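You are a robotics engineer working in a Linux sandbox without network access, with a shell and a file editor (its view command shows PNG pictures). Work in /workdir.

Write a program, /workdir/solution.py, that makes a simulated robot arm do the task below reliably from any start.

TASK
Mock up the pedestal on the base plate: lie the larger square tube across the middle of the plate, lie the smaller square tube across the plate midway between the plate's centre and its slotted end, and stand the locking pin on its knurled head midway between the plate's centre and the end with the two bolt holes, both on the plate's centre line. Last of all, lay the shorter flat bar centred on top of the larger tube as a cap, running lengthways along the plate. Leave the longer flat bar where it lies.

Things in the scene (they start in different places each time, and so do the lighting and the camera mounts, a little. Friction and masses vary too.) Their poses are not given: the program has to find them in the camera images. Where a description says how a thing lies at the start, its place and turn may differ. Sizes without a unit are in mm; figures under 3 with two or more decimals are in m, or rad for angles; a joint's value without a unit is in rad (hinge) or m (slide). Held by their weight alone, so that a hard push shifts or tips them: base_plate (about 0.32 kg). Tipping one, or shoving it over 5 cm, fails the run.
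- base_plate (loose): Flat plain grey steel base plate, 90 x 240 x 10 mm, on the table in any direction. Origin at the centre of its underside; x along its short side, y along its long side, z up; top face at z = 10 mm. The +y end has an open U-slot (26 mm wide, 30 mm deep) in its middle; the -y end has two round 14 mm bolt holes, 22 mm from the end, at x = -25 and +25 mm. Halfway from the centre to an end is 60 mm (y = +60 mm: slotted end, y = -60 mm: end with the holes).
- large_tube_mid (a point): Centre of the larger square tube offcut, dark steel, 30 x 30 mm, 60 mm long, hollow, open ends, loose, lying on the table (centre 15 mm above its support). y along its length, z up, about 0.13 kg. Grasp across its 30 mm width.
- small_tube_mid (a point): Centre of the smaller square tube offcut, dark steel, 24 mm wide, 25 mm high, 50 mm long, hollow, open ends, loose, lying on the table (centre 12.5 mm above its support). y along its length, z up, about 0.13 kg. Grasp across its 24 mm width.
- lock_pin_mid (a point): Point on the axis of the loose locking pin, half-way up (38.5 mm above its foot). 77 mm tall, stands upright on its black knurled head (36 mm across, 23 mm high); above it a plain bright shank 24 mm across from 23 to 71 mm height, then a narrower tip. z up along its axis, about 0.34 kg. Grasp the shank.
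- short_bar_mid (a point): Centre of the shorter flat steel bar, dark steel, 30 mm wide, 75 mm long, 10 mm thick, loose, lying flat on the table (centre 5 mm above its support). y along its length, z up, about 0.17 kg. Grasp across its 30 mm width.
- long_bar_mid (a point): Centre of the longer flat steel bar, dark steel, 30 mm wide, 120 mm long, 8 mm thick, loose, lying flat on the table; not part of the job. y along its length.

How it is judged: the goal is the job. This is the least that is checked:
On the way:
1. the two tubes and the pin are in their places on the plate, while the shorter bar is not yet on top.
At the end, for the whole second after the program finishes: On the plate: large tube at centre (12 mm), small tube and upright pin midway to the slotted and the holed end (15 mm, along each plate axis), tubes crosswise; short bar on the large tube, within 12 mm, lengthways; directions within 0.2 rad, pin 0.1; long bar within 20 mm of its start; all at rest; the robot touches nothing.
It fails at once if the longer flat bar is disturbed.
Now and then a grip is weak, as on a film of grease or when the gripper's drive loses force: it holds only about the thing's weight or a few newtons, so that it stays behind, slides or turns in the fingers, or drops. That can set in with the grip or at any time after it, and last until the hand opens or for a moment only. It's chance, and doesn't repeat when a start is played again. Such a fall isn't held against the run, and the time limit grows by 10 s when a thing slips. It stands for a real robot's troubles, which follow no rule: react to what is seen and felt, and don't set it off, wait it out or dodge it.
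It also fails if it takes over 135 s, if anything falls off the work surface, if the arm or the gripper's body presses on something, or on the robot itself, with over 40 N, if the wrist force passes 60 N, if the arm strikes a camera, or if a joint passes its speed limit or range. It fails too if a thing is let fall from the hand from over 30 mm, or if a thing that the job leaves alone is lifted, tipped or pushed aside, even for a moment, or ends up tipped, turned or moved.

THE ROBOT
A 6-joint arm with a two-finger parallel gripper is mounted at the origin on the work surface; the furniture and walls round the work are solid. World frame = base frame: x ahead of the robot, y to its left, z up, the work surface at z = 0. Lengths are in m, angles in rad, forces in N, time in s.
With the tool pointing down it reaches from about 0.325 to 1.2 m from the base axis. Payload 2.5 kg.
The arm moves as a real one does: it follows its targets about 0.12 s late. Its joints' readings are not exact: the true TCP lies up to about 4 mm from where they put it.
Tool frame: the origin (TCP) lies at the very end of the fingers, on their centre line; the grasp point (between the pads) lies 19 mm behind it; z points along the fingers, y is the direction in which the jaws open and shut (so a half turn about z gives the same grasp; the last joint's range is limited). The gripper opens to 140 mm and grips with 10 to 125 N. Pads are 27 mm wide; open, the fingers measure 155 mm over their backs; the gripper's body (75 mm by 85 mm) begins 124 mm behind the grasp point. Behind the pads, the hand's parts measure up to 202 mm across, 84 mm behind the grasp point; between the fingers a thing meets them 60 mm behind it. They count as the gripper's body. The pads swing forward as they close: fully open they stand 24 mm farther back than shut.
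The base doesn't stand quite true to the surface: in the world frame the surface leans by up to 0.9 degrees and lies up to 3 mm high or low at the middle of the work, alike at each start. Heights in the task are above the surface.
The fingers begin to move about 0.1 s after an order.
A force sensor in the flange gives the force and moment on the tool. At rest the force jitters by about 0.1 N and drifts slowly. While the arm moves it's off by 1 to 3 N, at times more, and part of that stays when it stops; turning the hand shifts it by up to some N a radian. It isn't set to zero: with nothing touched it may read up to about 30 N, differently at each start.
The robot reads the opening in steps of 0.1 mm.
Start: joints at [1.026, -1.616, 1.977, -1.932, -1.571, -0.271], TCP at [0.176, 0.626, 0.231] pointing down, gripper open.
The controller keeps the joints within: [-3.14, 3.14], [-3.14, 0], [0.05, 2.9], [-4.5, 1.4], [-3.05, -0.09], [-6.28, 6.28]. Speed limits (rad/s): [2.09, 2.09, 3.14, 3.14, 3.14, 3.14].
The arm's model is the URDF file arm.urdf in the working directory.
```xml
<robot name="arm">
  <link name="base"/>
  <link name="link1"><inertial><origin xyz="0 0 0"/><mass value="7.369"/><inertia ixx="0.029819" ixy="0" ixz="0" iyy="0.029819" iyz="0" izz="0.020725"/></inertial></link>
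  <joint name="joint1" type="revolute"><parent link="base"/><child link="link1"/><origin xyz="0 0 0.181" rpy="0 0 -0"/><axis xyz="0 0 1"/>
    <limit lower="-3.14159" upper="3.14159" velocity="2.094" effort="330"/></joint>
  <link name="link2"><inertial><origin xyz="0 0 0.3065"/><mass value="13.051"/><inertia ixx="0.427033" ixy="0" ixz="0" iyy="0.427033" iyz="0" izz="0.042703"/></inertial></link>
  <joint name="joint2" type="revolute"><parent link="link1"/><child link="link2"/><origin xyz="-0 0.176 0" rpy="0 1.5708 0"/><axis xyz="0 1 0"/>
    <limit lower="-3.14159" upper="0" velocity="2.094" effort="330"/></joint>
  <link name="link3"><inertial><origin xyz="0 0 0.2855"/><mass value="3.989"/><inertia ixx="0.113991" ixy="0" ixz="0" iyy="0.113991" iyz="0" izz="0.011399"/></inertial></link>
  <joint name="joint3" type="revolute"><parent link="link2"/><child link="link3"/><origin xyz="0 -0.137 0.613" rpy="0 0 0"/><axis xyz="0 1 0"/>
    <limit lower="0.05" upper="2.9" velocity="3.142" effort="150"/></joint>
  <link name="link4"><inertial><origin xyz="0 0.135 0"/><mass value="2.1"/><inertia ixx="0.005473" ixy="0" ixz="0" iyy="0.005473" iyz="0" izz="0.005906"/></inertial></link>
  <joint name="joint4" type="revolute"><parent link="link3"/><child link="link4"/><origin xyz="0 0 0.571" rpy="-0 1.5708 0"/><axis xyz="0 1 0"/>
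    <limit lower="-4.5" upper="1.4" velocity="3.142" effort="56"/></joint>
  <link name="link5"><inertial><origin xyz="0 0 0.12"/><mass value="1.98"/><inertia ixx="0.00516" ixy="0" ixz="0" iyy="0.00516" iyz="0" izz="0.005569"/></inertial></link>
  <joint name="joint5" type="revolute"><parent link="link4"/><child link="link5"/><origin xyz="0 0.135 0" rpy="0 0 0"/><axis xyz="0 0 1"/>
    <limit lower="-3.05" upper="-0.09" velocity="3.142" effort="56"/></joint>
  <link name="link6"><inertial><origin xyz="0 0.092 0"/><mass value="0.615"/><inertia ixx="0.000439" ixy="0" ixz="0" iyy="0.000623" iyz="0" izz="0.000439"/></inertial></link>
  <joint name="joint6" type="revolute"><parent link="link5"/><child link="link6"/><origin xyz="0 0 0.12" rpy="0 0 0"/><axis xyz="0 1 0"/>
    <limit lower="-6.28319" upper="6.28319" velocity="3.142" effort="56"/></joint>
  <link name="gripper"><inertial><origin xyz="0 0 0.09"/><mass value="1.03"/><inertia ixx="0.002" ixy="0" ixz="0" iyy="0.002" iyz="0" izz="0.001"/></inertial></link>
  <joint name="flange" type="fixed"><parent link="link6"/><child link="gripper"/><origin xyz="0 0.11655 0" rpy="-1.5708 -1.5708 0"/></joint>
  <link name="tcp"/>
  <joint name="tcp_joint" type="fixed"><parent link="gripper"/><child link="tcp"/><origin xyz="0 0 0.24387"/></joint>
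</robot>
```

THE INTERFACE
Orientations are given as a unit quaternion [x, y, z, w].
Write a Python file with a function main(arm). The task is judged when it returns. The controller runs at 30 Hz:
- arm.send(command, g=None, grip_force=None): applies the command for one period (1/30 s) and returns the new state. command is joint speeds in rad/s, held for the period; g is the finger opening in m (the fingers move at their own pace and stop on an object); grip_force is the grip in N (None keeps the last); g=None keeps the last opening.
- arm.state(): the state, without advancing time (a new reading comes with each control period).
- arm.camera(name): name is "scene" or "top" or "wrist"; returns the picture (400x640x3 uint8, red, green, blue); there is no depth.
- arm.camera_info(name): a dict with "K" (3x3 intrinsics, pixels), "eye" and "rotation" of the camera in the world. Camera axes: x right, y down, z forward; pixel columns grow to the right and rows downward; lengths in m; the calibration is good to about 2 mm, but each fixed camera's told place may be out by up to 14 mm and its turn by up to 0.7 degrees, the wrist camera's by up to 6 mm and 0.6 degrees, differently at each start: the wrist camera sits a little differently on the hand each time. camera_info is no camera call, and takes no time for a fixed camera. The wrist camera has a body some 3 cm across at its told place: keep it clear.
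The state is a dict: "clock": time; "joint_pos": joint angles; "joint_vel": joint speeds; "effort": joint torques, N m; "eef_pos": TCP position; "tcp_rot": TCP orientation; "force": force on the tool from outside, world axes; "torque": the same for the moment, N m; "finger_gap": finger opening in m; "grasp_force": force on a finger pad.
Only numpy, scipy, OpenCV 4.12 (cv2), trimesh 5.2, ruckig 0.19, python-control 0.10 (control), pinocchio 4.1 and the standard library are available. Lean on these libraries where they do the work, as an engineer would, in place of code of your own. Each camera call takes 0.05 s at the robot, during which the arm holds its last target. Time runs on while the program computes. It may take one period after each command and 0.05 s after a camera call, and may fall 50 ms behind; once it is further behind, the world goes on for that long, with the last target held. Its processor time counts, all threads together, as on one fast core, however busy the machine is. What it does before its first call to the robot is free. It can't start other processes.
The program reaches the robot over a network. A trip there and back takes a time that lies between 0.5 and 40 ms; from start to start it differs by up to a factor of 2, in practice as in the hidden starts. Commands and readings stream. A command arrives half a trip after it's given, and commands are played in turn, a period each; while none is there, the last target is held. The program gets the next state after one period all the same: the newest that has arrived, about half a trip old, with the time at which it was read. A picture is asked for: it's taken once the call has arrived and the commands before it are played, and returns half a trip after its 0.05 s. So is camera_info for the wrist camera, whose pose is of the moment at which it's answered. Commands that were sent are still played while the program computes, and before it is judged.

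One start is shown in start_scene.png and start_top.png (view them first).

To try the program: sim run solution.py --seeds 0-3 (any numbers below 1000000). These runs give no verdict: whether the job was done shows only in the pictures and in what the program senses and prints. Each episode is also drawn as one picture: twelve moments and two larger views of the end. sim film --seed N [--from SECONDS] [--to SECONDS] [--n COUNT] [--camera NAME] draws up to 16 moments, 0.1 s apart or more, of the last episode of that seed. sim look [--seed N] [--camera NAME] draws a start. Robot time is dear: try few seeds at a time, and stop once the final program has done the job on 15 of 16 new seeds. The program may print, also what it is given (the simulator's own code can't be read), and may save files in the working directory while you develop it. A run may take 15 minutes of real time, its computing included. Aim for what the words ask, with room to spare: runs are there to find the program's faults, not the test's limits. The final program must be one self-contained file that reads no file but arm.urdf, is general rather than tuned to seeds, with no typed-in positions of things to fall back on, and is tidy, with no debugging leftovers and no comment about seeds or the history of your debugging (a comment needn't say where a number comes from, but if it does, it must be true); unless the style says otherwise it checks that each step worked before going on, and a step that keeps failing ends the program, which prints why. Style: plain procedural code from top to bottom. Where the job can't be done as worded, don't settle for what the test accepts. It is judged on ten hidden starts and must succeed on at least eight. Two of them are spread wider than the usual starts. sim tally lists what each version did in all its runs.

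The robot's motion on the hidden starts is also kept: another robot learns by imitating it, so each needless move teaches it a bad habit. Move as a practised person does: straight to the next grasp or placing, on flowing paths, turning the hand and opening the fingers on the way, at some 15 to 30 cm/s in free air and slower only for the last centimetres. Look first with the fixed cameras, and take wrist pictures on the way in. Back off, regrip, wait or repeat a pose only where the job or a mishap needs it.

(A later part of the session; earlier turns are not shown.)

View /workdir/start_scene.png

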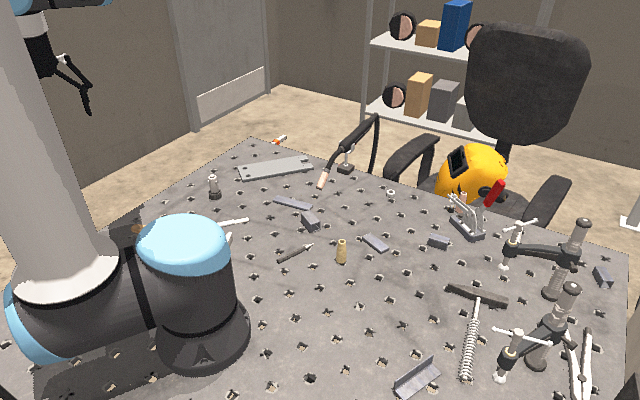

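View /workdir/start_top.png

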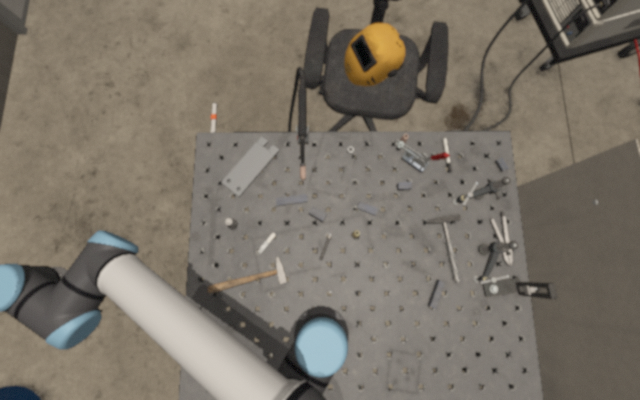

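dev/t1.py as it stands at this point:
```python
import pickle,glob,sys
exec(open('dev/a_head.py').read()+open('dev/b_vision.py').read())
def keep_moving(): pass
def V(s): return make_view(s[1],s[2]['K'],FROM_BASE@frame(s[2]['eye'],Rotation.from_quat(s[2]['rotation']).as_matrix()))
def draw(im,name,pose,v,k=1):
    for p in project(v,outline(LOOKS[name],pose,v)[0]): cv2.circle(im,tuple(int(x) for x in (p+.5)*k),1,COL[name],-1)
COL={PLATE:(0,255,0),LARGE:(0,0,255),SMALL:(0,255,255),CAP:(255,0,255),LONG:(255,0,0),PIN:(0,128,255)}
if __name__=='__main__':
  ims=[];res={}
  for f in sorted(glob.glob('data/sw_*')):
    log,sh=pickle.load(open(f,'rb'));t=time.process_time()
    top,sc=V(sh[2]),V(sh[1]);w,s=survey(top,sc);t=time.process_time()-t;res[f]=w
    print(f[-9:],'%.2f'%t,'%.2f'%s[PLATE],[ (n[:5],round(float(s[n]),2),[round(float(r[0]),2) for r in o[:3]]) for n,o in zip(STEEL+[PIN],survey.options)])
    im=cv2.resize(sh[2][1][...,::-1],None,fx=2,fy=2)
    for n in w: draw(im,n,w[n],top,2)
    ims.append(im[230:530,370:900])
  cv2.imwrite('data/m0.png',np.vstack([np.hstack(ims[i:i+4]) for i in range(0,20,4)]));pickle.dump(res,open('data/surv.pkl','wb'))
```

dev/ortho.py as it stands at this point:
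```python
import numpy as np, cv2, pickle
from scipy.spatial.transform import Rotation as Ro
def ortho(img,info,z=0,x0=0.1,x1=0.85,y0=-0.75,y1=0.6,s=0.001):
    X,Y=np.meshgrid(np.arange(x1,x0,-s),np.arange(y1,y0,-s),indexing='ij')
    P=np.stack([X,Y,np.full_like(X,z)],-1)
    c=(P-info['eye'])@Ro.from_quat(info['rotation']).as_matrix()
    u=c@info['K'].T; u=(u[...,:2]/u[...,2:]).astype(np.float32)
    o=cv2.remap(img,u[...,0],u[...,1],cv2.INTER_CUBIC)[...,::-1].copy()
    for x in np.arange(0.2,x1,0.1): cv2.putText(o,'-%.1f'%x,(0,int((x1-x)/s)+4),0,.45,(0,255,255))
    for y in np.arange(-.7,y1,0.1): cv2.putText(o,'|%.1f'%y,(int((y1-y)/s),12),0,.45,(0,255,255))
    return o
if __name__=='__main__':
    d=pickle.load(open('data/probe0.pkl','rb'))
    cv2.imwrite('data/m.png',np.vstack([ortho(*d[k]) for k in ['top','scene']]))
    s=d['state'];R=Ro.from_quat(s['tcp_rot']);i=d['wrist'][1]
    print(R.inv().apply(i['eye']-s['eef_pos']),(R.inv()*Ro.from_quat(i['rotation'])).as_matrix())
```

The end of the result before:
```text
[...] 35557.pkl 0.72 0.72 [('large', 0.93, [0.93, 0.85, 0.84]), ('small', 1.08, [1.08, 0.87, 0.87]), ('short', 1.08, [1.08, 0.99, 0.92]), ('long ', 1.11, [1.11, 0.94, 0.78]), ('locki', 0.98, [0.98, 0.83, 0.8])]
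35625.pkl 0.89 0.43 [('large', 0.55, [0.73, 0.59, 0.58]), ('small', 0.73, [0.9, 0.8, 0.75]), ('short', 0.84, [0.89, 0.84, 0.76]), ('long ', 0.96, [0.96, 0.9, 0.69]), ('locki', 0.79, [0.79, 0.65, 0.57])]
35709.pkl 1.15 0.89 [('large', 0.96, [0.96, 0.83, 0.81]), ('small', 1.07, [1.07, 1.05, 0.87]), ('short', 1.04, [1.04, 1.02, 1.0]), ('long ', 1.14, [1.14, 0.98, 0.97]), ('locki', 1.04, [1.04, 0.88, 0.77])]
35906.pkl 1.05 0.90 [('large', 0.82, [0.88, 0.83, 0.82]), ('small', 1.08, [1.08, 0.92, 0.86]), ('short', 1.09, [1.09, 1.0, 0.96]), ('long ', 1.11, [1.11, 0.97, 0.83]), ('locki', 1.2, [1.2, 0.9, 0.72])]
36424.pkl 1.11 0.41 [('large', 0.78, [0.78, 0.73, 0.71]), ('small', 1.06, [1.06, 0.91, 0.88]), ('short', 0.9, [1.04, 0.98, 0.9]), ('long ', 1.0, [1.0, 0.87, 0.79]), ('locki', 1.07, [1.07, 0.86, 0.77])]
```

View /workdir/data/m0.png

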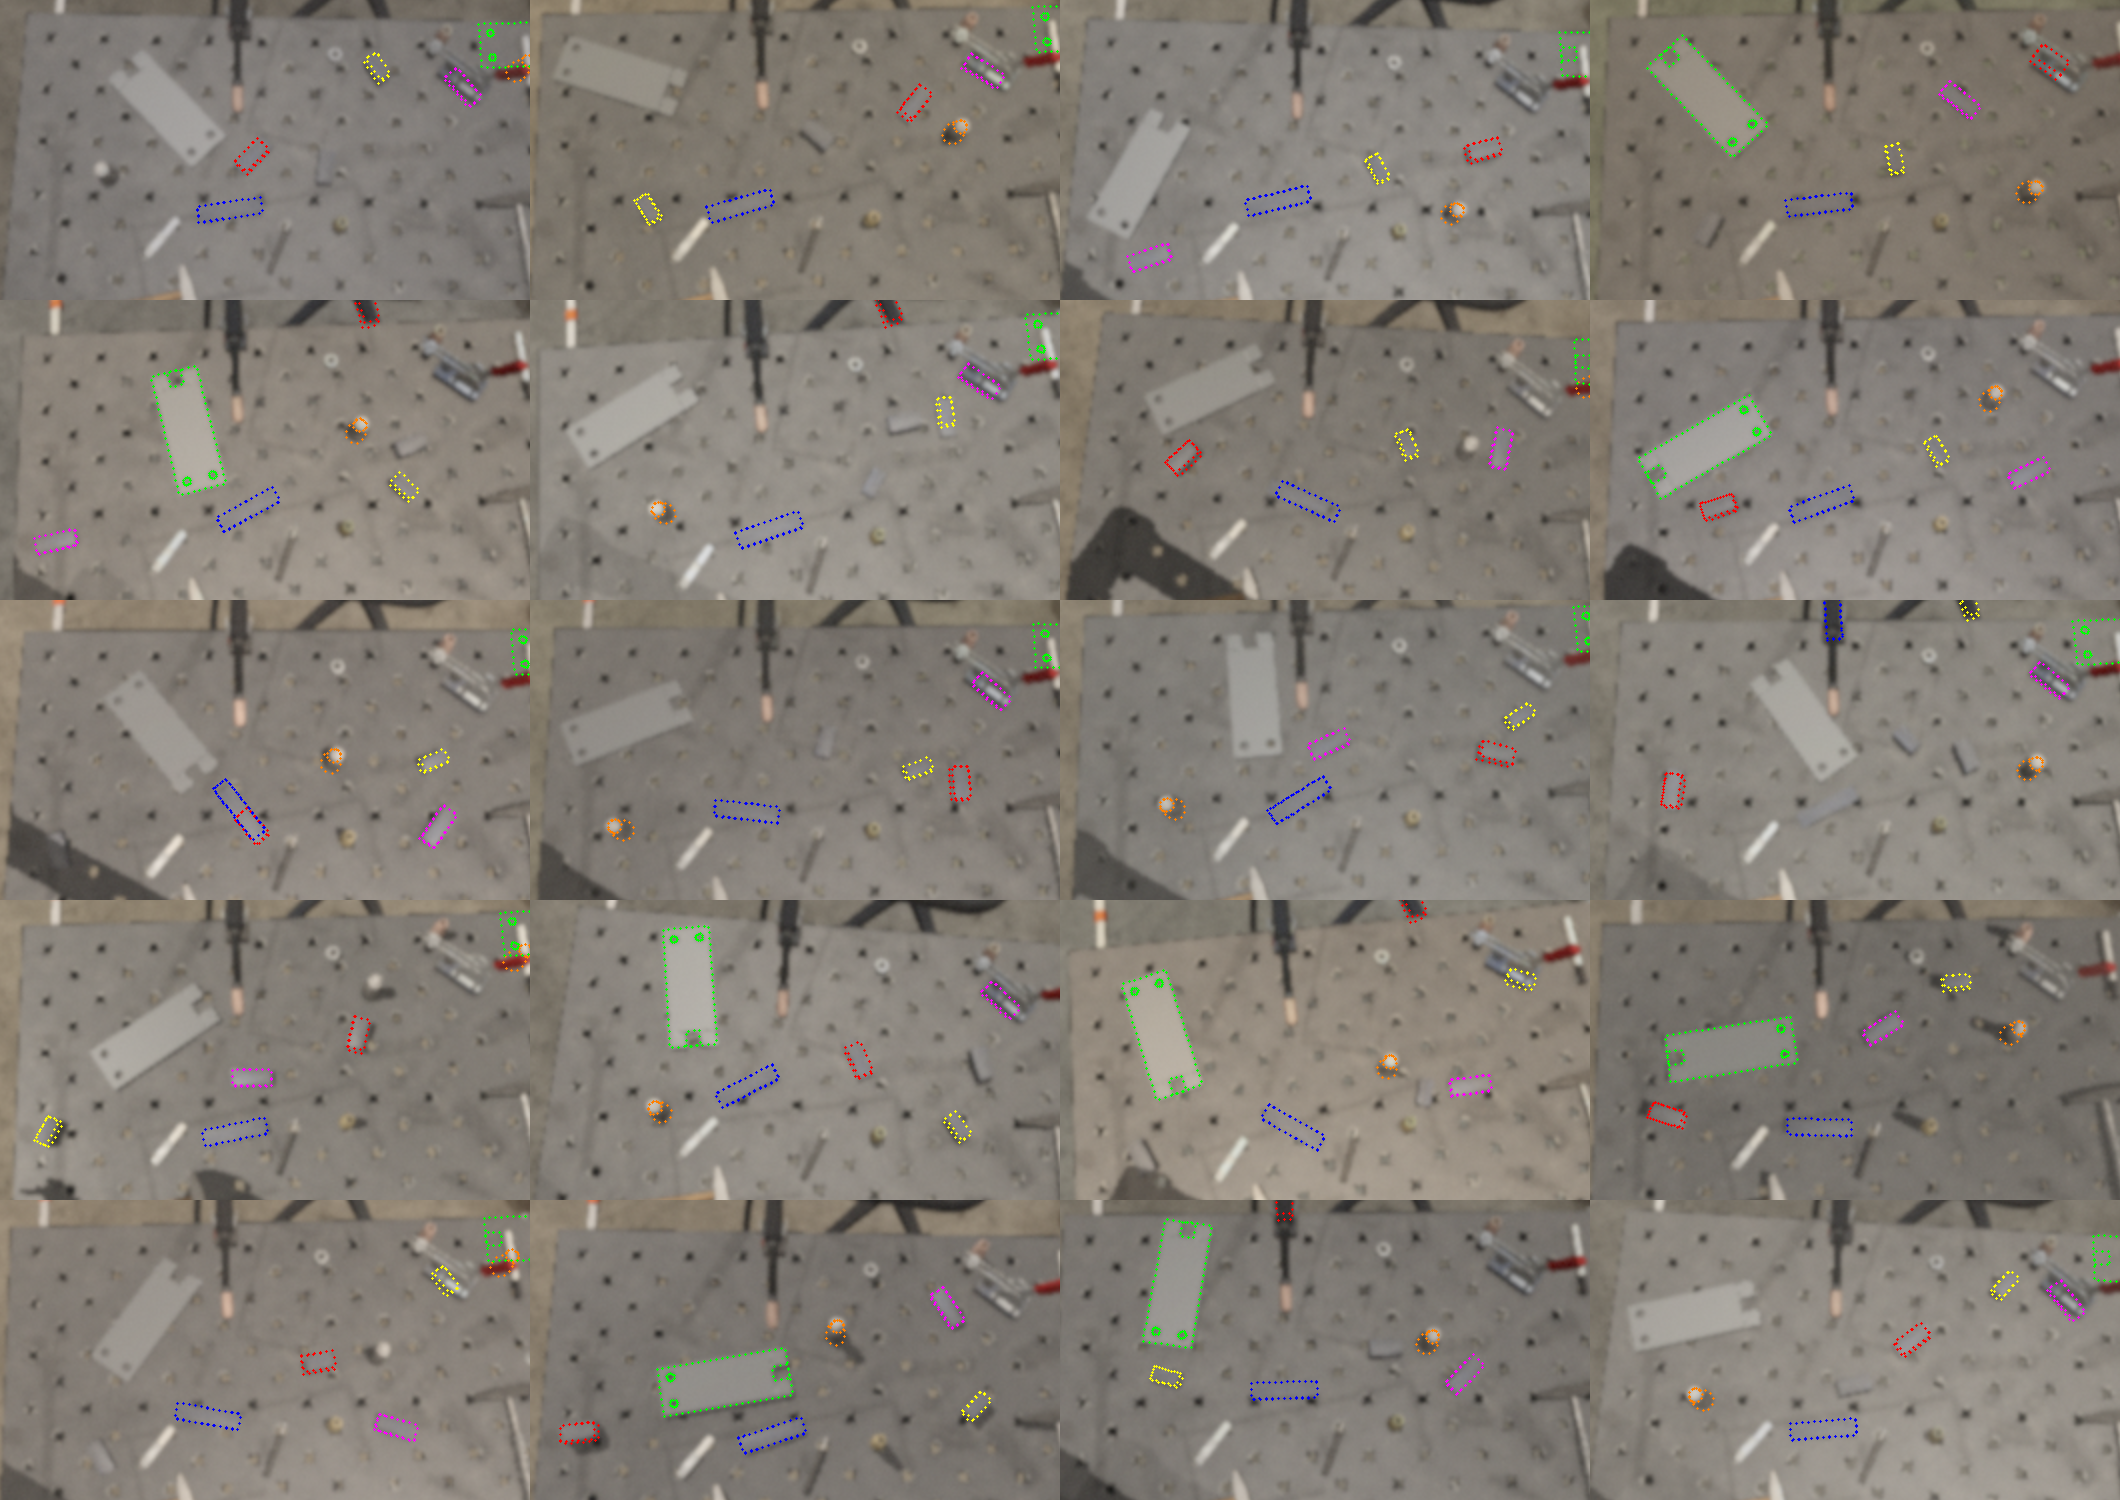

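```bash
cd /workdir; cat > dev/t2.py <<'E'
import sys;sys.path.insert(0,'dev')
from t1 import *
log,sh=pickle.load(open('data/cal0.pkl','rb'))
def hand(s): return FROM_BASE@frame(s['eef_pos'],Rotation.from_quat(s['tcp_rot']).as_matrix())
MOUNT=np.linalg.inv(hand(sh[3][5]))@V(sh[3]).pose
def tip(side,t=0.007,t2=0.012,w=0.0135):
    return np.array([(x,side*(0.07+y),z-0.024) for x in(-w,w) for y,z in((0,0),(t,0),(t2,-0.04),(0,-0.04))])
def calib(s,**k):
    v=make_view(s[1],s[2]['K'],MOUNT.copy());o=[]
    for side in(-1,1):
        P=tip(side,**k);c=P[0]*0+(0.0135,side*0.07,-0.024)
        r=fit([(P-c,False,(0,-1,0))],frame(c),v,0.011,0);o.append(r)
    return v,o
if __name__=='__main__':
  S=[pickle.load(open(f,'rb'))[1] for f in sorted(glob.glob('data/sw_*'))]
  for t in(.006,.007,.008):
    for t2 in (.008,.010,.012,.014,.016):
        print(t,t2,np.mean([r.score for s in S[:6] for r in calib(s[6],t=t,t2=t2)[1]]).round(3),end='; ')
  print();ims=[]
  for s in S:
    row=[]
    for k in(0,5,6):
        v,o=calib(s[k]);a,b=o[0].pose[:3,3],o[1].pose[:3,3];row+=[np.r_[(a+b)/2-(.0135,0,-.024),b-a-(0,.14,0)][[0,1,3,4]]*1e3,[o[0].score,o[1].score]]
    print(*[np.round(r,2) for r in row]);ims.append(np.concatenate(row))
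  print(np.mean(ims,0).round(2))
E
python3 dev/t2.py
```

```text
0.006 0.008 0.626; 0.006 0.01 0.562; 0.006 0.012 0.504; 0.006 0.014 0.487; 0.006 0.016 0.467; 0.007 0.008 0.622; 0.007 0.01 0.555; 0.007 0.012 0.496; 0.007 0.014 0.473; 0.007 0.016 0.457; 0.008 0.008 0.614; 0.008 0.01 0.544; 0.008 0.012 0.485; 0.008 0.014 0.463; 0.008 0.016 0.45; 
[-3.27  3.08 -0.25  4.27] [0.4  0.53] [-4.97  2.42  2.64  6.1 ] [0.47 0.58] [-3.14  2.42  0.5   4.09] [0.53 0.6 ]
[-5.03 -2.2  -2.39  5.03] [0.36 0.38] [-3.55 -3.8   0.31  1.82] [0.45 0.46] [-3.61 -3.8   0.44  1.82] [0.48 0.47]
[-2.36  2.48 -3.33  8.86] [0.39 0.52] [-0.63  0.16 -0.63  3.46] [0.47 0.56] [ 0.66 -0.13 -2.45  2.77] [0.46 0.58]
[ 1.1   0.19 -2.2   3.52] [0.39 0.49] [ 0.82 -0.53  0.13  3.71] [0.45 0.56] [-0.41 -0.22  0.31  5.85] [0.41 0.59]
[ 2.17  3.46 -1.95  2.51] [0.32 0.51] [ 1.92  2.8  -1.19  3.71] [0.4  0.56] [ 3.3   3.14 -3.96  2.51] [0.44 0.56]
[ 0.97  1.63 -1.7   0.13] [0.27 0.37] [ 2.64  0.41 -0.88 -2.07] [0.38 0.47] [ 1.29  0.13  1.32 -1.01] [0.38 0.46]
[-5.34  1.73 -1.89  2.83] [0.36 0.51] [-5.53  1.85 -2.14  3.21] [0.48 0.55] [-5.47  2.04 -2.89  3.46] [0.45 0.56]
[-1.67  0.19  0.19  2.77] [0.38 0.48] [-1.7   0.66 -0.25  3.08] [0.48 0.52] [-1.57  0.35  0.5   2.45] [0.47 0.54]
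[-3.43  1.54 -0.57  1.19] [0.28 0.38] [-3.3   1.79 -0.82  1.19] [0.45 0.49] [-3.11  1.98 -1.19  0.82] [0.45 0.48]
[-2.23 -2.83 -1.32  0.63] [0.27 0.45] [-1.73 -2.7  -2.07  0.88] [0.44 0.52] [-1.85 -3.11 -1.32  1.32] [0.44 0.53]
[-1.98  4.02 -0.31  3.02] [0.3  0.45] [-1.23  4.09 -1.32  2.39] [0.45 0.52] [-2.04  3.83 -0.44  3.14] [0.42 0.51]
[-5.63  0.19 -1.32  3.52] [0.28 0.43] [-5.34  0.28 -1.89  3.08] [0.45 0.5 ] [-5.88 -0.35 -0.06  3.83] [0.4  0.52]
[-6.41  3.36 -4.65  4.34] [0.41 0.5 ] [-5.31  1.89 -1.95  1.13] [0.48 0.52] [-4.84  0.31  0.75  0.13] [0.42 0.52]
[-1.73  8.08 -6.47  1.95] [0.26 0.44] [-1.19  3.27 -0.5   1.63] [0.43 0.49] [-1.04  3.55 -1.32  2.07] [0.41 0.51]
[-3.05 -1.38 -1.57  2.26] [0.41 0.48] [-3.05 -0.97 -2.58  1.95] [0.47 0.57] [-3.77 -1.16 -1.13  3.33] [0.46 0.58]
[-1.89  0.72  0.13  2.7 ] [0.31 0.46] [-1.54  0.5   0.57  2.26] [0.43 0.53] [-1.89  0.91 -0.63  3.08] [0.39 0.55]
[-3.93 -2.7  -2.07  0.88] [0.35 0.4 ] [-2.99 -3.52 -0.19 -0.75] [0.43 0.49] [-3.27 -3.8   0.38  0.06] [0.39 0.49]
[-4.93  2.89 -1.45  0.5 ] [0.36 0.47] [-5.06  2.83 -1.7  -0.13] [0.45 0.51] [-5.25  1.92  0.94 -0.06] [0.45 0.51]
[-2.51 -0.88  0.5   3.14] [0.39 0.48] [-1.41 -0.91 -0.31  1.82] [0.5  0.53] [-1.54 -1.29  1.19  1.82] [0.48 0.56]
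[-3.14 -2.89 -4.15  7.54] [0.3  0.45] [-2.64 -5.31  0.88  4.46] [0.45 0.52] [-2.14 -5.12 -0.13  4.46] [0.42 0.53]
[-2.71  1.03 -1.84  3.08  0.34  0.46 -2.29  0.26 -0.69  2.15  0.45  0.52
 -2.28  0.08 -0.46  2.3   0.44  0.53]
```

```bash
cd /workdir; cat > dev/t3.py <<'E'
import sys;sys.path.insert(0,'dev')
from t2 import *
S=[pickle.load(open(f,'rb'))[1] for f in sorted(glob.glob('data/sw_*'))]
for t in(.005,.0065,.008):
  for w in (.013,.0135,.014):
    for t2 in (.005,.0065,.008):
        print(t,w,t2,np.mean([r.score for s in S[:6] for r in calib(s[6],t=t,t2=t2,w=w)[1]]).round(3),end='; ')
for s in S:
    row=[]
    for k in(0,5,6):
        v,o=calib(s[k],t=.0065,t2=.0065);a,b=o[0].pose[:3,3],o[1].pose[:3,3];row+=[np.r_[(a+b)/2-(.0135,0,-.024),b-a-(0,.14,0)][[0,1,3,4]]*1e3,[o[0].score,o[1].score]]
    print(*[np.round(r,2) for r in row])
print(MOUNT)
E
python3 dev/t3.py
```

```text
0.005 0.013 0.005 0.611; 0.005 0.013 0.0065 0.631; 0.005 0.013 0.008 0.638; 0.005 0.0135 0.005 0.614; 0.005 0.0135 0.0065 0.626; 0.005 0.0135 0.008 0.627; 0.005 0.014 0.005 0.602; 0.005 0.014 0.0065 0.612; 0.005 0.014 0.008 0.6; 0.0065 0.013 0.005 0.615; 0.0065 0.013 0.0065 0.633; 0.0065 0.013 0.008 0.639; 0.0065 0.0135 0.005 0.613; 0.0065 0.0135 0.0065 0.622; 0.0065 0.0135 0.008 0.625; 0.0065 0.014 0.005 0.594; 0.0065 0.014 0.0065 0.602; 0.0065 0.014 0.008 0.591; 0.008 0.013 0.005 0.61; 0.008 0.013 0.0065 0.626; 0.008 0.013 0.008 0.634; 0.008 0.0135 0.005 0.604; 0.008 0.0135 0.0065 0.611; 0.008 0.0135 0.008 0.614; 0.008 0.014 0.005 0.571; 0.008 0.014 0.0065 0.584; 0.008 0.014 0.008 0.569; [-1.26  2.67 -0.13  2.83] [0.51 0.62] [-2.45  2.36  0.5   5.47] [0.67 0.68] [-1.45  1.82  0.25  3.65] [0.65 0.65]
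[-2.83 -4.05  0.63  1.82] [0.5  0.49] [-2.48 -3.87  0.44  0.94] [0.62 0.57] [-2.51 -3.93  0.5   1.07] [0.62 0.58]
[ 0.13 -0.35 -0.25  4.34] [0.5  0.59] [-0.19 -0.35  0.38  5.09] [0.64 0.65] [ 0.13  0.16 -0.75  4.59] [0.59 0.65]
[ 1.79  0.31 -2.2   3.77] [0.53 0.61] [ 1.82 -0.35 -0.5   4.59] [0.6  0.68] [ 1.45  0.09 -1.26  4.71] [0.63 0.66]
[ 4.9   1.26 -0.38 -0.63] [0.54 0.62] [ 4.56  1.57 -0.94  0.5 ] [0.64 0.67] [ 4.87  1.89 -2.07  0.63] [0.61 0.66]
[ 2.67 -0.28  0.94 -1.82] [0.45 0.5 ] [ 3.08 -0.44  0.88 -2.26] [0.57 0.57] [ 3.11 -0.28  0.57 -2.33] [0.57 0.58]
[-5.25  1.76 -1.57  4.15] [0.51 0.61] [-4.68  1.57 -1.19  3.14] [0.64 0.63] [-4.84  1.85 -1.63  3.71] [0.63 0.65]
[-0.72  0.63  0.19  2.39] [0.48 0.59] [-0.97  0.38  0.19  3.14] [0.61 0.61] [-0.16  0.16 -0.19  2.07] [0.59 0.65]
[-2.83  1.23  0.63  1.19] [0.41 0.5 ] [-2.64  0.97  0.25  1.19] [0.56 0.59] [-2.39  1.1  -0.25  1.45] [0.55 0.58]
[-1.57 -3.43 -0.5   1.32] [0.37 0.61] [-1.51 -2.73 -1.63  1.45] [0.56 0.64] [-1.13 -2.89 -1.38  0.63] [0.54 0.66]
[-0.85  4.18 -1.45  3.08] [0.4  0.55] [-0.97  3.52 -0.19  3.14] [0.56 0.62] [-1.07  3.74 -0.25  3.08] [0.55 0.6 ]
[-4.4  -0.31 -0.63  3.02] [0.38 0.52] [-4.27 -0.47 -0.88  2.83] [0.58 0.58] [-4.37  0.   -1.19  3.14] [0.59 0.59]
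[-3.8   0.94 -1.32  0.  ] [0.57 0.6 ] [-4.05  1.51 -1.82  1.13] [0.64 0.66] [-4.43  1.51 -1.7   1.26] [0.67 0.63]
[ 0.06  3.11 -0.63  1.32] [0.35 0.52] [-0.31  2.8   0.13  2.45] [0.56 0.59] [-0.44  2.8  -0.13  2.45] [0.56 0.6 ]
[-2.17 -1.45 -1.19  1.63] [0.54 0.61] [-2.07 -0.85 -2.14  2.2 ] [0.64 0.69] [-2.01 -1.6  -1.63  1.82] [0.64 0.7 ]
[-0.69  0.57 -0.5   2.51] [0.41 0.57] [-0.28  0.44 -0.19  1.76] [0.55 0.64] [-0.57  0.6  -0.25  2.58] [0.53 0.64]
[-2.92 -4.53  1.45 -0.38] [0.49 0.57] [-2.48 -4.02  0.57 -0.13] [0.62 0.62] [-2.92 -4.21  0.94  0.25] [0.58 0.63]
[-4.05  2.11 -0.06 -0.31] [0.57 0.63] [-4.59  2.23  0.25  0.57] [0.63 0.64] [-4.49  2.23  0.06  0.57] [0.64 0.63]
[-0.82 -1.19  0.88  1.89] [0.5 0.6] [-0.91 -1.45  1.32  1.63] [0.65 0.65] [-1.26 -0.79  0.63  2.7 ] [0.65 0.67]
[-1.04 -5.28  0.19  3.77] [0.41 0.5 ] [-1.07 -5.25 -0.25  3.46] [0.55 0.59] [-0.66 -5.03 -0.57  3.27] [0.57 0.61]
[[-2.10200413e-03 -9.78684019e-01 -2.05361077e-01  6.84571189e-02]
 [ 9.99997378e-01 -1.87072011e-03 -1.32038046e-03 -2.27844771e-02]
 [ 9.08062161e-04 -2.05363314e-01  9.78685386e-01 -2.23744250e-01]
 [ 0.00000000e+00  0.00000000e+00  0.00000000e+00  1.00000000e+00]]
```

```bash
cd /workdir; cat >> dev/b_vision.py <<'E'

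def wrist_mount(view):
    """Corrects the wrist camera's told pose on the hand, so that the open fingertips appear where they are."""
    tips, seen = np.array([(0, -0.0747, -0.024), (0, 0.0747, -0.024)]), []
    finger = [(box((-0.0128, -0.0037, -0.04), (0.0128, 0.0037, 0)), False, (0, -1, 0))]
    for tip in tips:
        found = fit(finger, frame(tip), view, 0.011, 0)
        if found.score < 0.2:
            return view.pose
        seen.append(found.pose[:3, 3])
    span = seen[1] - seen[0]
    roll, scale = turn(Z, np.arctan2(span[0], span[1])), np.linalg.norm(span) / (tips[1, 1] - tips[0, 1])
    eye = tips.mean(axis=0) - roll @ (np.mean(seen, axis=0) - view.pose[:3, 3]) / scale
    return frame(eye, roll @ view.pose[:3, :3])

E
cat > dev/t4.py <<'E'
import sys;sys.path.insert(0,'dev')
from t2 import *
np.set_printoptions(suppress=True,precision=1,linewidth=200)
S=[pickle.load(open(f,'rb'))[1] for f in sorted(glob.glob('data/sw_*'))]
d=np.array([wrist_mount(make_view(s[0][1],s[0][2]['K'],MOUNT.copy()))[:3,3]-MOUNT[:3,3] for s in S]);print(d.mean(0)*1e3,d.std(0)*1e3)
Mt=wrist_mount(make_view(sh[3][1],sh[3][2]['K'],MOUNT.copy()));print((Mt-MOUNT)[:3,3]*1e3)
G={PLATE:(.505,.13,1.45+np.pi),CAP:(.495,-.045,0.28),SMALL:(.59,-.19,.7),LONG:(.4,.13,-.1),LARGE:(.37,.275,.55),PIN:(.41,-.265,0)}
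def W(s,M): return make_view(s[1],s[2]['K'],hand(s[5])@M)
if __name__=='__main__':
  ims=[s[1][...,::-1].copy() for s in sh[2:]]
  for n,(x,y,a) in G.items():
    print(n)
    for k,s in enumerate(sh[2:11]):
        o=[]
        for M in(MOUNT,Mt):
            v=W(s,M);r=fit(LOOKS[n],frame((x,y,SIZE[n][2]/2),turn(Z,a)),v,.03,0 if n==PIN else .2);o+=[r.pose[:2,3]*1e3,'%.3f s%.2f v%.2f'%(np.arctan2(r.pose[1,0],r.pose[0,0]),r.score,r.share)]
        if r.share>.3: print(' ',k,*o);draw(ims[k],n,r.pose,v)
  cv2.imwrite('data/m.png',np.vstack([np.hstack(ims[i:i+3]) for i in (0,3,6)]))
E
python3 dev/t4.py
```

View /workdir/data/m.png

```text
[ 1.3 -0.2 -0.9] [2.3 2.7 2.5]
[ 3.9 -1.1 -0.3]
base plate
  0 [535.  131.9] -1.629 s0.07 v0.48 [511.2 108.2] -1.929 s0.08 v0.49
  1 [509.3 120.7] -1.786 s0.09 v1.00 [511.9 121.4] -1.797 s0.09 v1.00
  2 [503.7 135.2] -1.554 s0.05 v1.00 [498.6 122.3] -1.634 s0.07 v1.00
  3 [494.4 122.3] -1.506 s0.11 v1.00 [499.  123.3] -1.507 s0.11 v1.00
  4 [487.9 105. ] -1.686 s0.09 v1.00 [493.2 106.9] -1.692 s0.09 v1.00
  6 [510.6 158. ] -1.781 s0.08 v1.00 [500.7 146.6] -1.776 s0.07 v1.00
  7 [498.4 134.9] -1.689 s0.05 v0.81 [500.7 136. ] -1.606 s0.06 v0.81
  8 [501.5 113.3] -1.589 s0.07 v1.00 [506.4 115. ] -1.582 s0.07 v1.00
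short bar
  1 [468.6 -64.4] 0.163 s0.18 v0.46 [475.5 -72.4] 0.304 s0.16 v0.35
  2 [468.1 -82.2] 0.261 s0.39 v1.00 [470.  -80.8] 0.261 s0.39 v1.00
  3 [467.2 -67.3] 0.278 s0.41 v1.00 [470.9 -67. ] 0.285 s0.41 v1.00
  4 [467.6 -71.4] 0.255 s0.39 v1.00 [471.9 -69.7] 0.238 s0.39 v1.00
  5 [469.6 -79.7] 0.282 s0.40 v1.00 [471.3 -75. ] 0.280 s0.40 v1.00
  6 [469.7 -69.7] 0.280 s0.39 v1.00 [472.9 -71.3] 0.280 s0.39 v1.00
  7 [472.  -80.1] 0.285 s0.40 v1.00 [475.3 -81.8] 0.278 s0.40 v1.00
  8 [468.9 -72.4] 0.289 s0.35 v1.00 [472.3 -70.7] 0.280 s0.35 v1.00
small tube
  2 [ 567.9 -160. ] 0.512 s0.10 v0.75 [ 570.1 -159.3] 0.525 s0.09 v0.75
  3 [ 593.4 -196.9] 0.937 s0.12 v1.00 [ 596.  -196.9] 0.937 s0.12 v1.00
  4 [ 618.6 -209.9] 0.813 s0.12 v1.00 [ 572.6 -162. ] 0.825 s0.13 v1.00
  5 [ 620.1 -205.6] 0.915 s0.12 v1.00 [ 571.1 -159. ] 0.788 s0.12 v1.00
  6 [ 560.6 -168.2] 0.938 s0.12 v0.88 [ 566.7 -168.6] 0.710 s0.10 v0.84
  7 [ 560.6 -159. ] 0.307 s0.11 v0.63 [ 566.4 -169.3] 0.762 s0.07 v0.53
  8 [ 617.7 -196.6] 0.989 s0.11 v1.00 [ 621.7 -200.3] 0.872 s0.11 v1.00
long bar
  0 [396.7 115.8] 0.022 s0.30 v1.00 [397.4 118. ] 0.083 s0.28 v1.00
  1 [392.5 126.7] -0.089 s0.53 v1.00 [395.  128.3] -0.100 s0.53 v1.00
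  2 [389.7 111.8] -0.100 s0.60 v1.00 [392.5 113.5] -0.100 s0.60 v1.00
  3 [388.2 130.7] -0.100 s0.59 v1.00 [392.5 131.9] -0.111 s0.59 v1.00
  4 [385.4 136. ] -0.100 s0.61 v1.00 [391.4 137.9] -0.100 s0.61 v1.00
  5 [387.1 132.6] -0.111 s0.38 v0.30 [390.4 137.5] -0.122 s0.39 v0.31
  6 [388.9 133.6] -0.100 s0.33 v1.00 [393.8 133. ] -0.105 s0.33 v1.00
  7 [389.2 117.4] -0.022 s0.23 v0.64 [393.9 116.2] -0.032 s0.23 v0.65
  8 [387.6 131.4] -0.100 s0.59 v1.00 [392.1 133.5] -0.107 s0.59 v1.00
large tube
  0 [373.9 253.1] 0.207 s0.31 v1.00 [373.6 257.3] 0.227 s0.30 v1.00
  1 [375.  252.5] 0.568 s0.55 v1.00 [377.9 254.6] 0.570 s0.55 v1.00
  2 [363.3 251. ] 0.548 s0.32 v1.00 [376.  239.9] 0.550 s0.58 v1.00
  3 [370.  256.8] 0.550 s0.55 v1.00 [375.3 258.5] 0.550 s0.55 v1.00
  8 [369.  257.2] 0.550 s0.53 v1.00 [373.6 259.6] 0.550 s0.53 v1.00
locking pin
  3 [ 377.3 -276.1] 0.000 s0.22 v1.00 [ 379.7 -274.6] 0.000 s0.22 v1.00
  4 [ 385.7 -281.9] 0.000 s0.31 v1.00 [ 389.3 -280.2] 0.000 s0.31 v1.00
  5 [ 423.1 -250.9] 0.000 s0.26 v1.00 [ 424.1 -246.4] 0.000 s0.26 v1.00
  6 [ 373.8 -288.9] 0.000 s0.38 v0.37 [ 375.5 -290.5] 0.000 s0.38 v0.37
  7 [ 433.  -241.1] 0.000 s0.10 v0.42 [ 435.4 -242.8] 0.000 s0.10 v0.42
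  8 [ 380.8 -278.5] 0.000 s0.25 v1.00 [ 382.7 -277.1] 0.000 s0.25 v1.00
```

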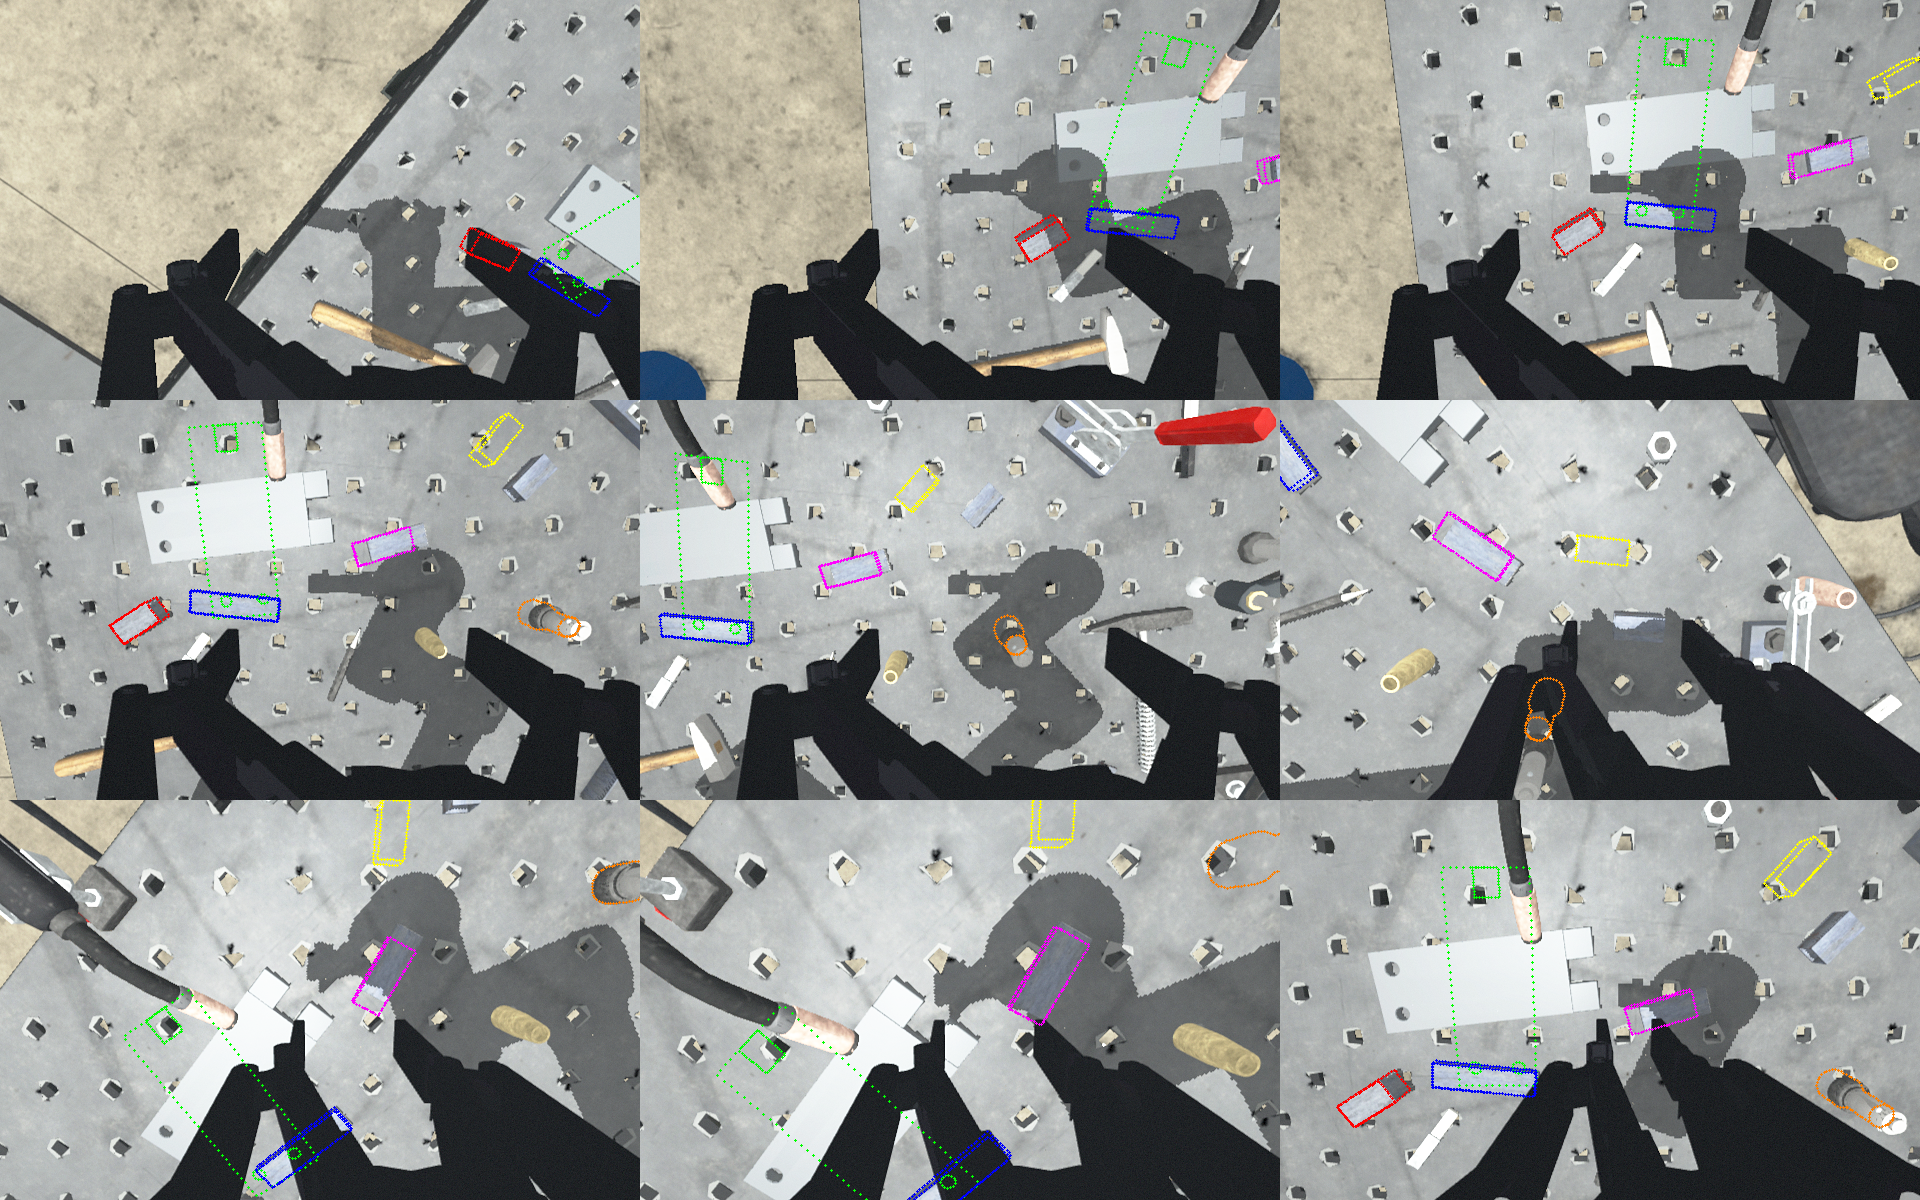

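```bash
cd /workdir; cat > dev/t5.py <<'E'
import sys;sys.path.insert(0,'dev')
from t4 import *
from scipy.optimize import least_squares
np.set_printoptions(precision=4)
def tracks(shots,Mt):
    vs=[W(s,Mt) for s in shots];s=.001
    xs,ys=np.arange(.2,.75,s),np.arange(-.55,.5,s);P=np.stack(np.meshgrid(xs,ys,[0],indexing='ij'),-1)[:,:,0]
    O=[]
    for v in vs:
        o=sample(v,project(v,P));ok=cv2.erode(((o[...,2]>.99)&(o[...,1]>3.9)).astype(np.uint8),np.ones((45,45)))
        l=o[...,1]-cv2.GaussianBlur(o[...,1],(0,0),4);O.append((np.clip(l,-.05,.05),ok))
    T=[]
    for a,b in itertools.combinations(range(len(vs)),2):
        for i in range(30,len(xs)-30,20):
            for j in range(30,len(ys)-30,20):
                if O[a][1][i,j] and O[b][1][i,j]:
                    r=cv2.matchTemplate(O[b][0][i-28:i+29,j-28:j+29],O[a][0][i-16:i+17,j-16:j+17],cv2.TM_CCOEFF_NORMED)
                    u,w=np.unravel_index(r.argmax(),r.shape)
                    if r.max()>.7 and 0<u<24 and 0<w<24:
                        du=.5*(r[u-1,w]-r[u+1,w])/(r[u-1,w]-2*r[u,w]+r[u+1,w]);dw=.5*(r[u,w-1]-r[u,w+1])/(r[u,w-1]-2*r[u,w]+r[u,w+1])
                        T.append((a,b,*project(vs[a],P[i,j]),*project(vs[b],P[i,j]+[(u+du-12)*s,(w+dw-12)*s,0])))
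    return np.array(T)
def solve(shots,T,free):
    H=np.array([hand(s[5]) for s in shots]);K=shots[0][2]['K']
    def res(z):
        p=np.zeros(10);p[free]=z;M=frame(MOUNT[:3,3]+p[:3],pin.exp3(p[3:6])@MOUNT[:3,:3])
        def g(i,uv):
            n=(uv-K[:2,2]-p[8:10]*100)/K[0,0]/(1+p[6]);n=n*(1+p[7]*(n**2).sum(1,keepdims=True));C=H[i.astype(int)]@M
            d=np.einsum('nij,nj->ni',C[:,:3,:3],np.c_[n,np.ones(len(n))]);return (C[:,:3,3]-d*C[:,2:3,3]/d[:,2:])[:,:2]
        return (g(T[:,0],T[:,2:4])-g(T[:,1],T[:,4:6])).ravel()*1e3
    r=least_squares(res,np.zeros(len(free)),loss='cauchy',f_scale=.5,x_scale=.01);print(free,r.x,np.median(abs(r.fun)),r.cost)
if __name__=='__main__':
  shots=[sh[k] for k in(3,5,6,7,8,9,10,11)];T=tracks(shots,Mt);print(len(T))
  for f in([0,1,2,3,4,5],[0,1,2,3,4,5,6],[0,1,2,3,4,5,7],[0,1,2,3,4,5,6,7],list(range(10))): solve(shots,T,f)
E
python3 dev/t5.py
```

```text
[ 1.3 -0.2 -0.9] [2.3 2.7 2.5]
[ 3.9 -1.1 -0.3]
2231
[0, 1, 2, 3, 4, 5] [ 0.0022 -0.0014  0.0032 -0.0054  0.0034  0.0109] 0.43147760388642653 533.0153787321264
[0, 1, 2, 3, 4, 5, 6] [ 0.0022 -0.0013  0.0012 -0.0052  0.004   0.011   0.0051] 0.41382594485329244 522.2631568156784
[0, 1, 2, 3, 4, 5, 7] [ 0.0021 -0.0014  0.0031 -0.0054  0.0035  0.0109 -0.0003] 0.43179666057212296 532.950059505337
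[0, 1, 2, 3, 4, 5, 6, 7] [ 0.0023 -0.0013  0.0012 -0.0052  0.004   0.011   0.0051 -0.0003] 0.4099644403202096 522.1905726199982
[0, 1, 2, 3, 4, 5, 6, 7, 8, 9] [ 0.0025 -0.0015  0.0012 -0.0048  0.0051  0.0109  0.0055 -0.0001 -0.0041 -0.0062] 0.4121300657103505 518.7256931764092
```

```bash
cd /workdir; sed -i 's/(0, -0.0747, -0.024), (0, 0.0747, -0.024)/(-0.001, -0.0742, -0.024), (-0.001, 0.0742, -0.024)/' dev/b_vision.py; cat > dev/t6.py <<'E'
import sys;sys.path.insert(0,'dev')
from t5 import *
Mb=frame(MOUNT[:3,3]+[.0022,-.0014,.0032],pin.exp3(np.array([-.0054,.0034,.0109]))@MOUNT[:3,:3]);print(Mt,Mb)
for k,ref in((2,3),(4,5),(4,3)):
    s=list(sh[k]);v=(s[4]['eef_pos']-s[3]['eef_pos'])/(s[4]['clock']-s[3]['clock']);s[5]=s[3]
    T=tracks([s,sh[ref]],Mb)
    def g(s,uv):
        C=hand(s[5])@Mb;d=np.c_[uv,np.ones(len(uv))]@np.linalg.inv(s[2]['K']).T@C[:3,:3].T;return C[:3,3]-d*C[2,3]/d[:,2:]
    print(len(T),'err',np.median(g(sh[ref],T[:,4:6])-g(s,T[:,2:4]),0),'v',v)
def tri(*obs):
    A=[];b=[]
    for k,u,v in obs:
        s=sh[k+2];C=hand(s[5])@Mb;d=C[:3,:3]@np.linalg.inv(s[2]['K'])@[u,v,1];d/=np.linalg.norm(d);P=np.eye(3)-np.outer(d,d);A.append(P);b.append(P@C[:3,3])
    A=np.vstack(A);b=np.concatenate(b);x=np.linalg.lstsq(A,b)[0];return x,abs(A@x-b).max()
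print('tip',tri((1,568,97),(3,279,77),(4,89,104),(6,235,219),(7,214,244),(8,253,140),(9,458,249)))
print('nozzle top',tri((1,592,56),(3,275,35),(4,66,68),(6,187,198),(7,152,222),(8,245,88),(9,471,220)))
print('neck end',tri((6,75,122),(9,508,118)))
print('brass top',tri((4,250,277),(5,110,283),(3,435,252)),'base',tri((4,257,256),(5,145,258),(3,425,235)))
print('nut',tri((5,382,45),(8,438,10)))
for k,n in ((5,'a'),(4,'b')): cv2.imwrite(f'data/{n}.png',cv2.resize(sh[k+2][1][...,::-1],None,fx=2,fy=2))
import ortho as O
sm=[]
for k in (3,4,5,6,8):
    C=TABLE@hand(sh[k+2][5])@Mb;sm.append(O.ortho(sh[k+2][1],dict(K=sh[2][2]['K'],eye=C[:3,3],rotation=Rotation.from_matrix(C[:3,:3]).as_quat()),0.003,x0=.15,x1=.85,y0=-.75,y1=.35))
cv2.imwrite('data/m.png',np.vstack([sm[1],sm[2]]))
E
python3 dev/t6.py
```

View /workdir/data/m.png

```text
[-0.2 -0.   0.4] [2.3 2.6 2.5]
[ 2.5 -1.   1. ]
[[-0.0063 -0.9787 -0.2054  0.071 ]
 [ 1.     -0.006  -0.0022 -0.0238]
 [ 0.0009 -0.2054  0.9787 -0.2227]
 [ 0.      0.      0.      1.    ]] [[-0.013  -0.9793 -0.202   0.0707]
 [ 0.9999 -0.0136  0.0017 -0.0242]
 [-0.0045 -0.202   0.9794 -0.2205]
 [ 0.      0.      0.      1.    ]]
99 err [0.0003 0.0004 0.    ] v [ 0.2017 -0.2029 -0.0009]
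160 err [-0.0003 -0.0022  0.    ] v [-0.0268 -0.3117 -0.0003]
171 err [ 0.0002 -0.0026  0.    ] v [-0.0268 -0.3117 -0.0003]
tip (array([0.5545, 0.0609, 0.0275]), np.float64(0.002724178769014096))
nozzle top (array([0.5955, 0.0626, 0.057 ]), np.float64(0.003590582422807853))
neck end (array([0.6878, 0.0585, 0.0971]), np.float64(0.0012168023016909668))
brass top (array([ 0.3428, -0.1278,  0.055 ]), np.float64(0.0011474223218503748)) base (array([ 0.3512, -0.1295,  0.0055]), np.float64(0.0017232429254542825))
nut (array([ 0.6751, -0.1205,  0.0119]), np.float64(0.0008260352057988252))
```

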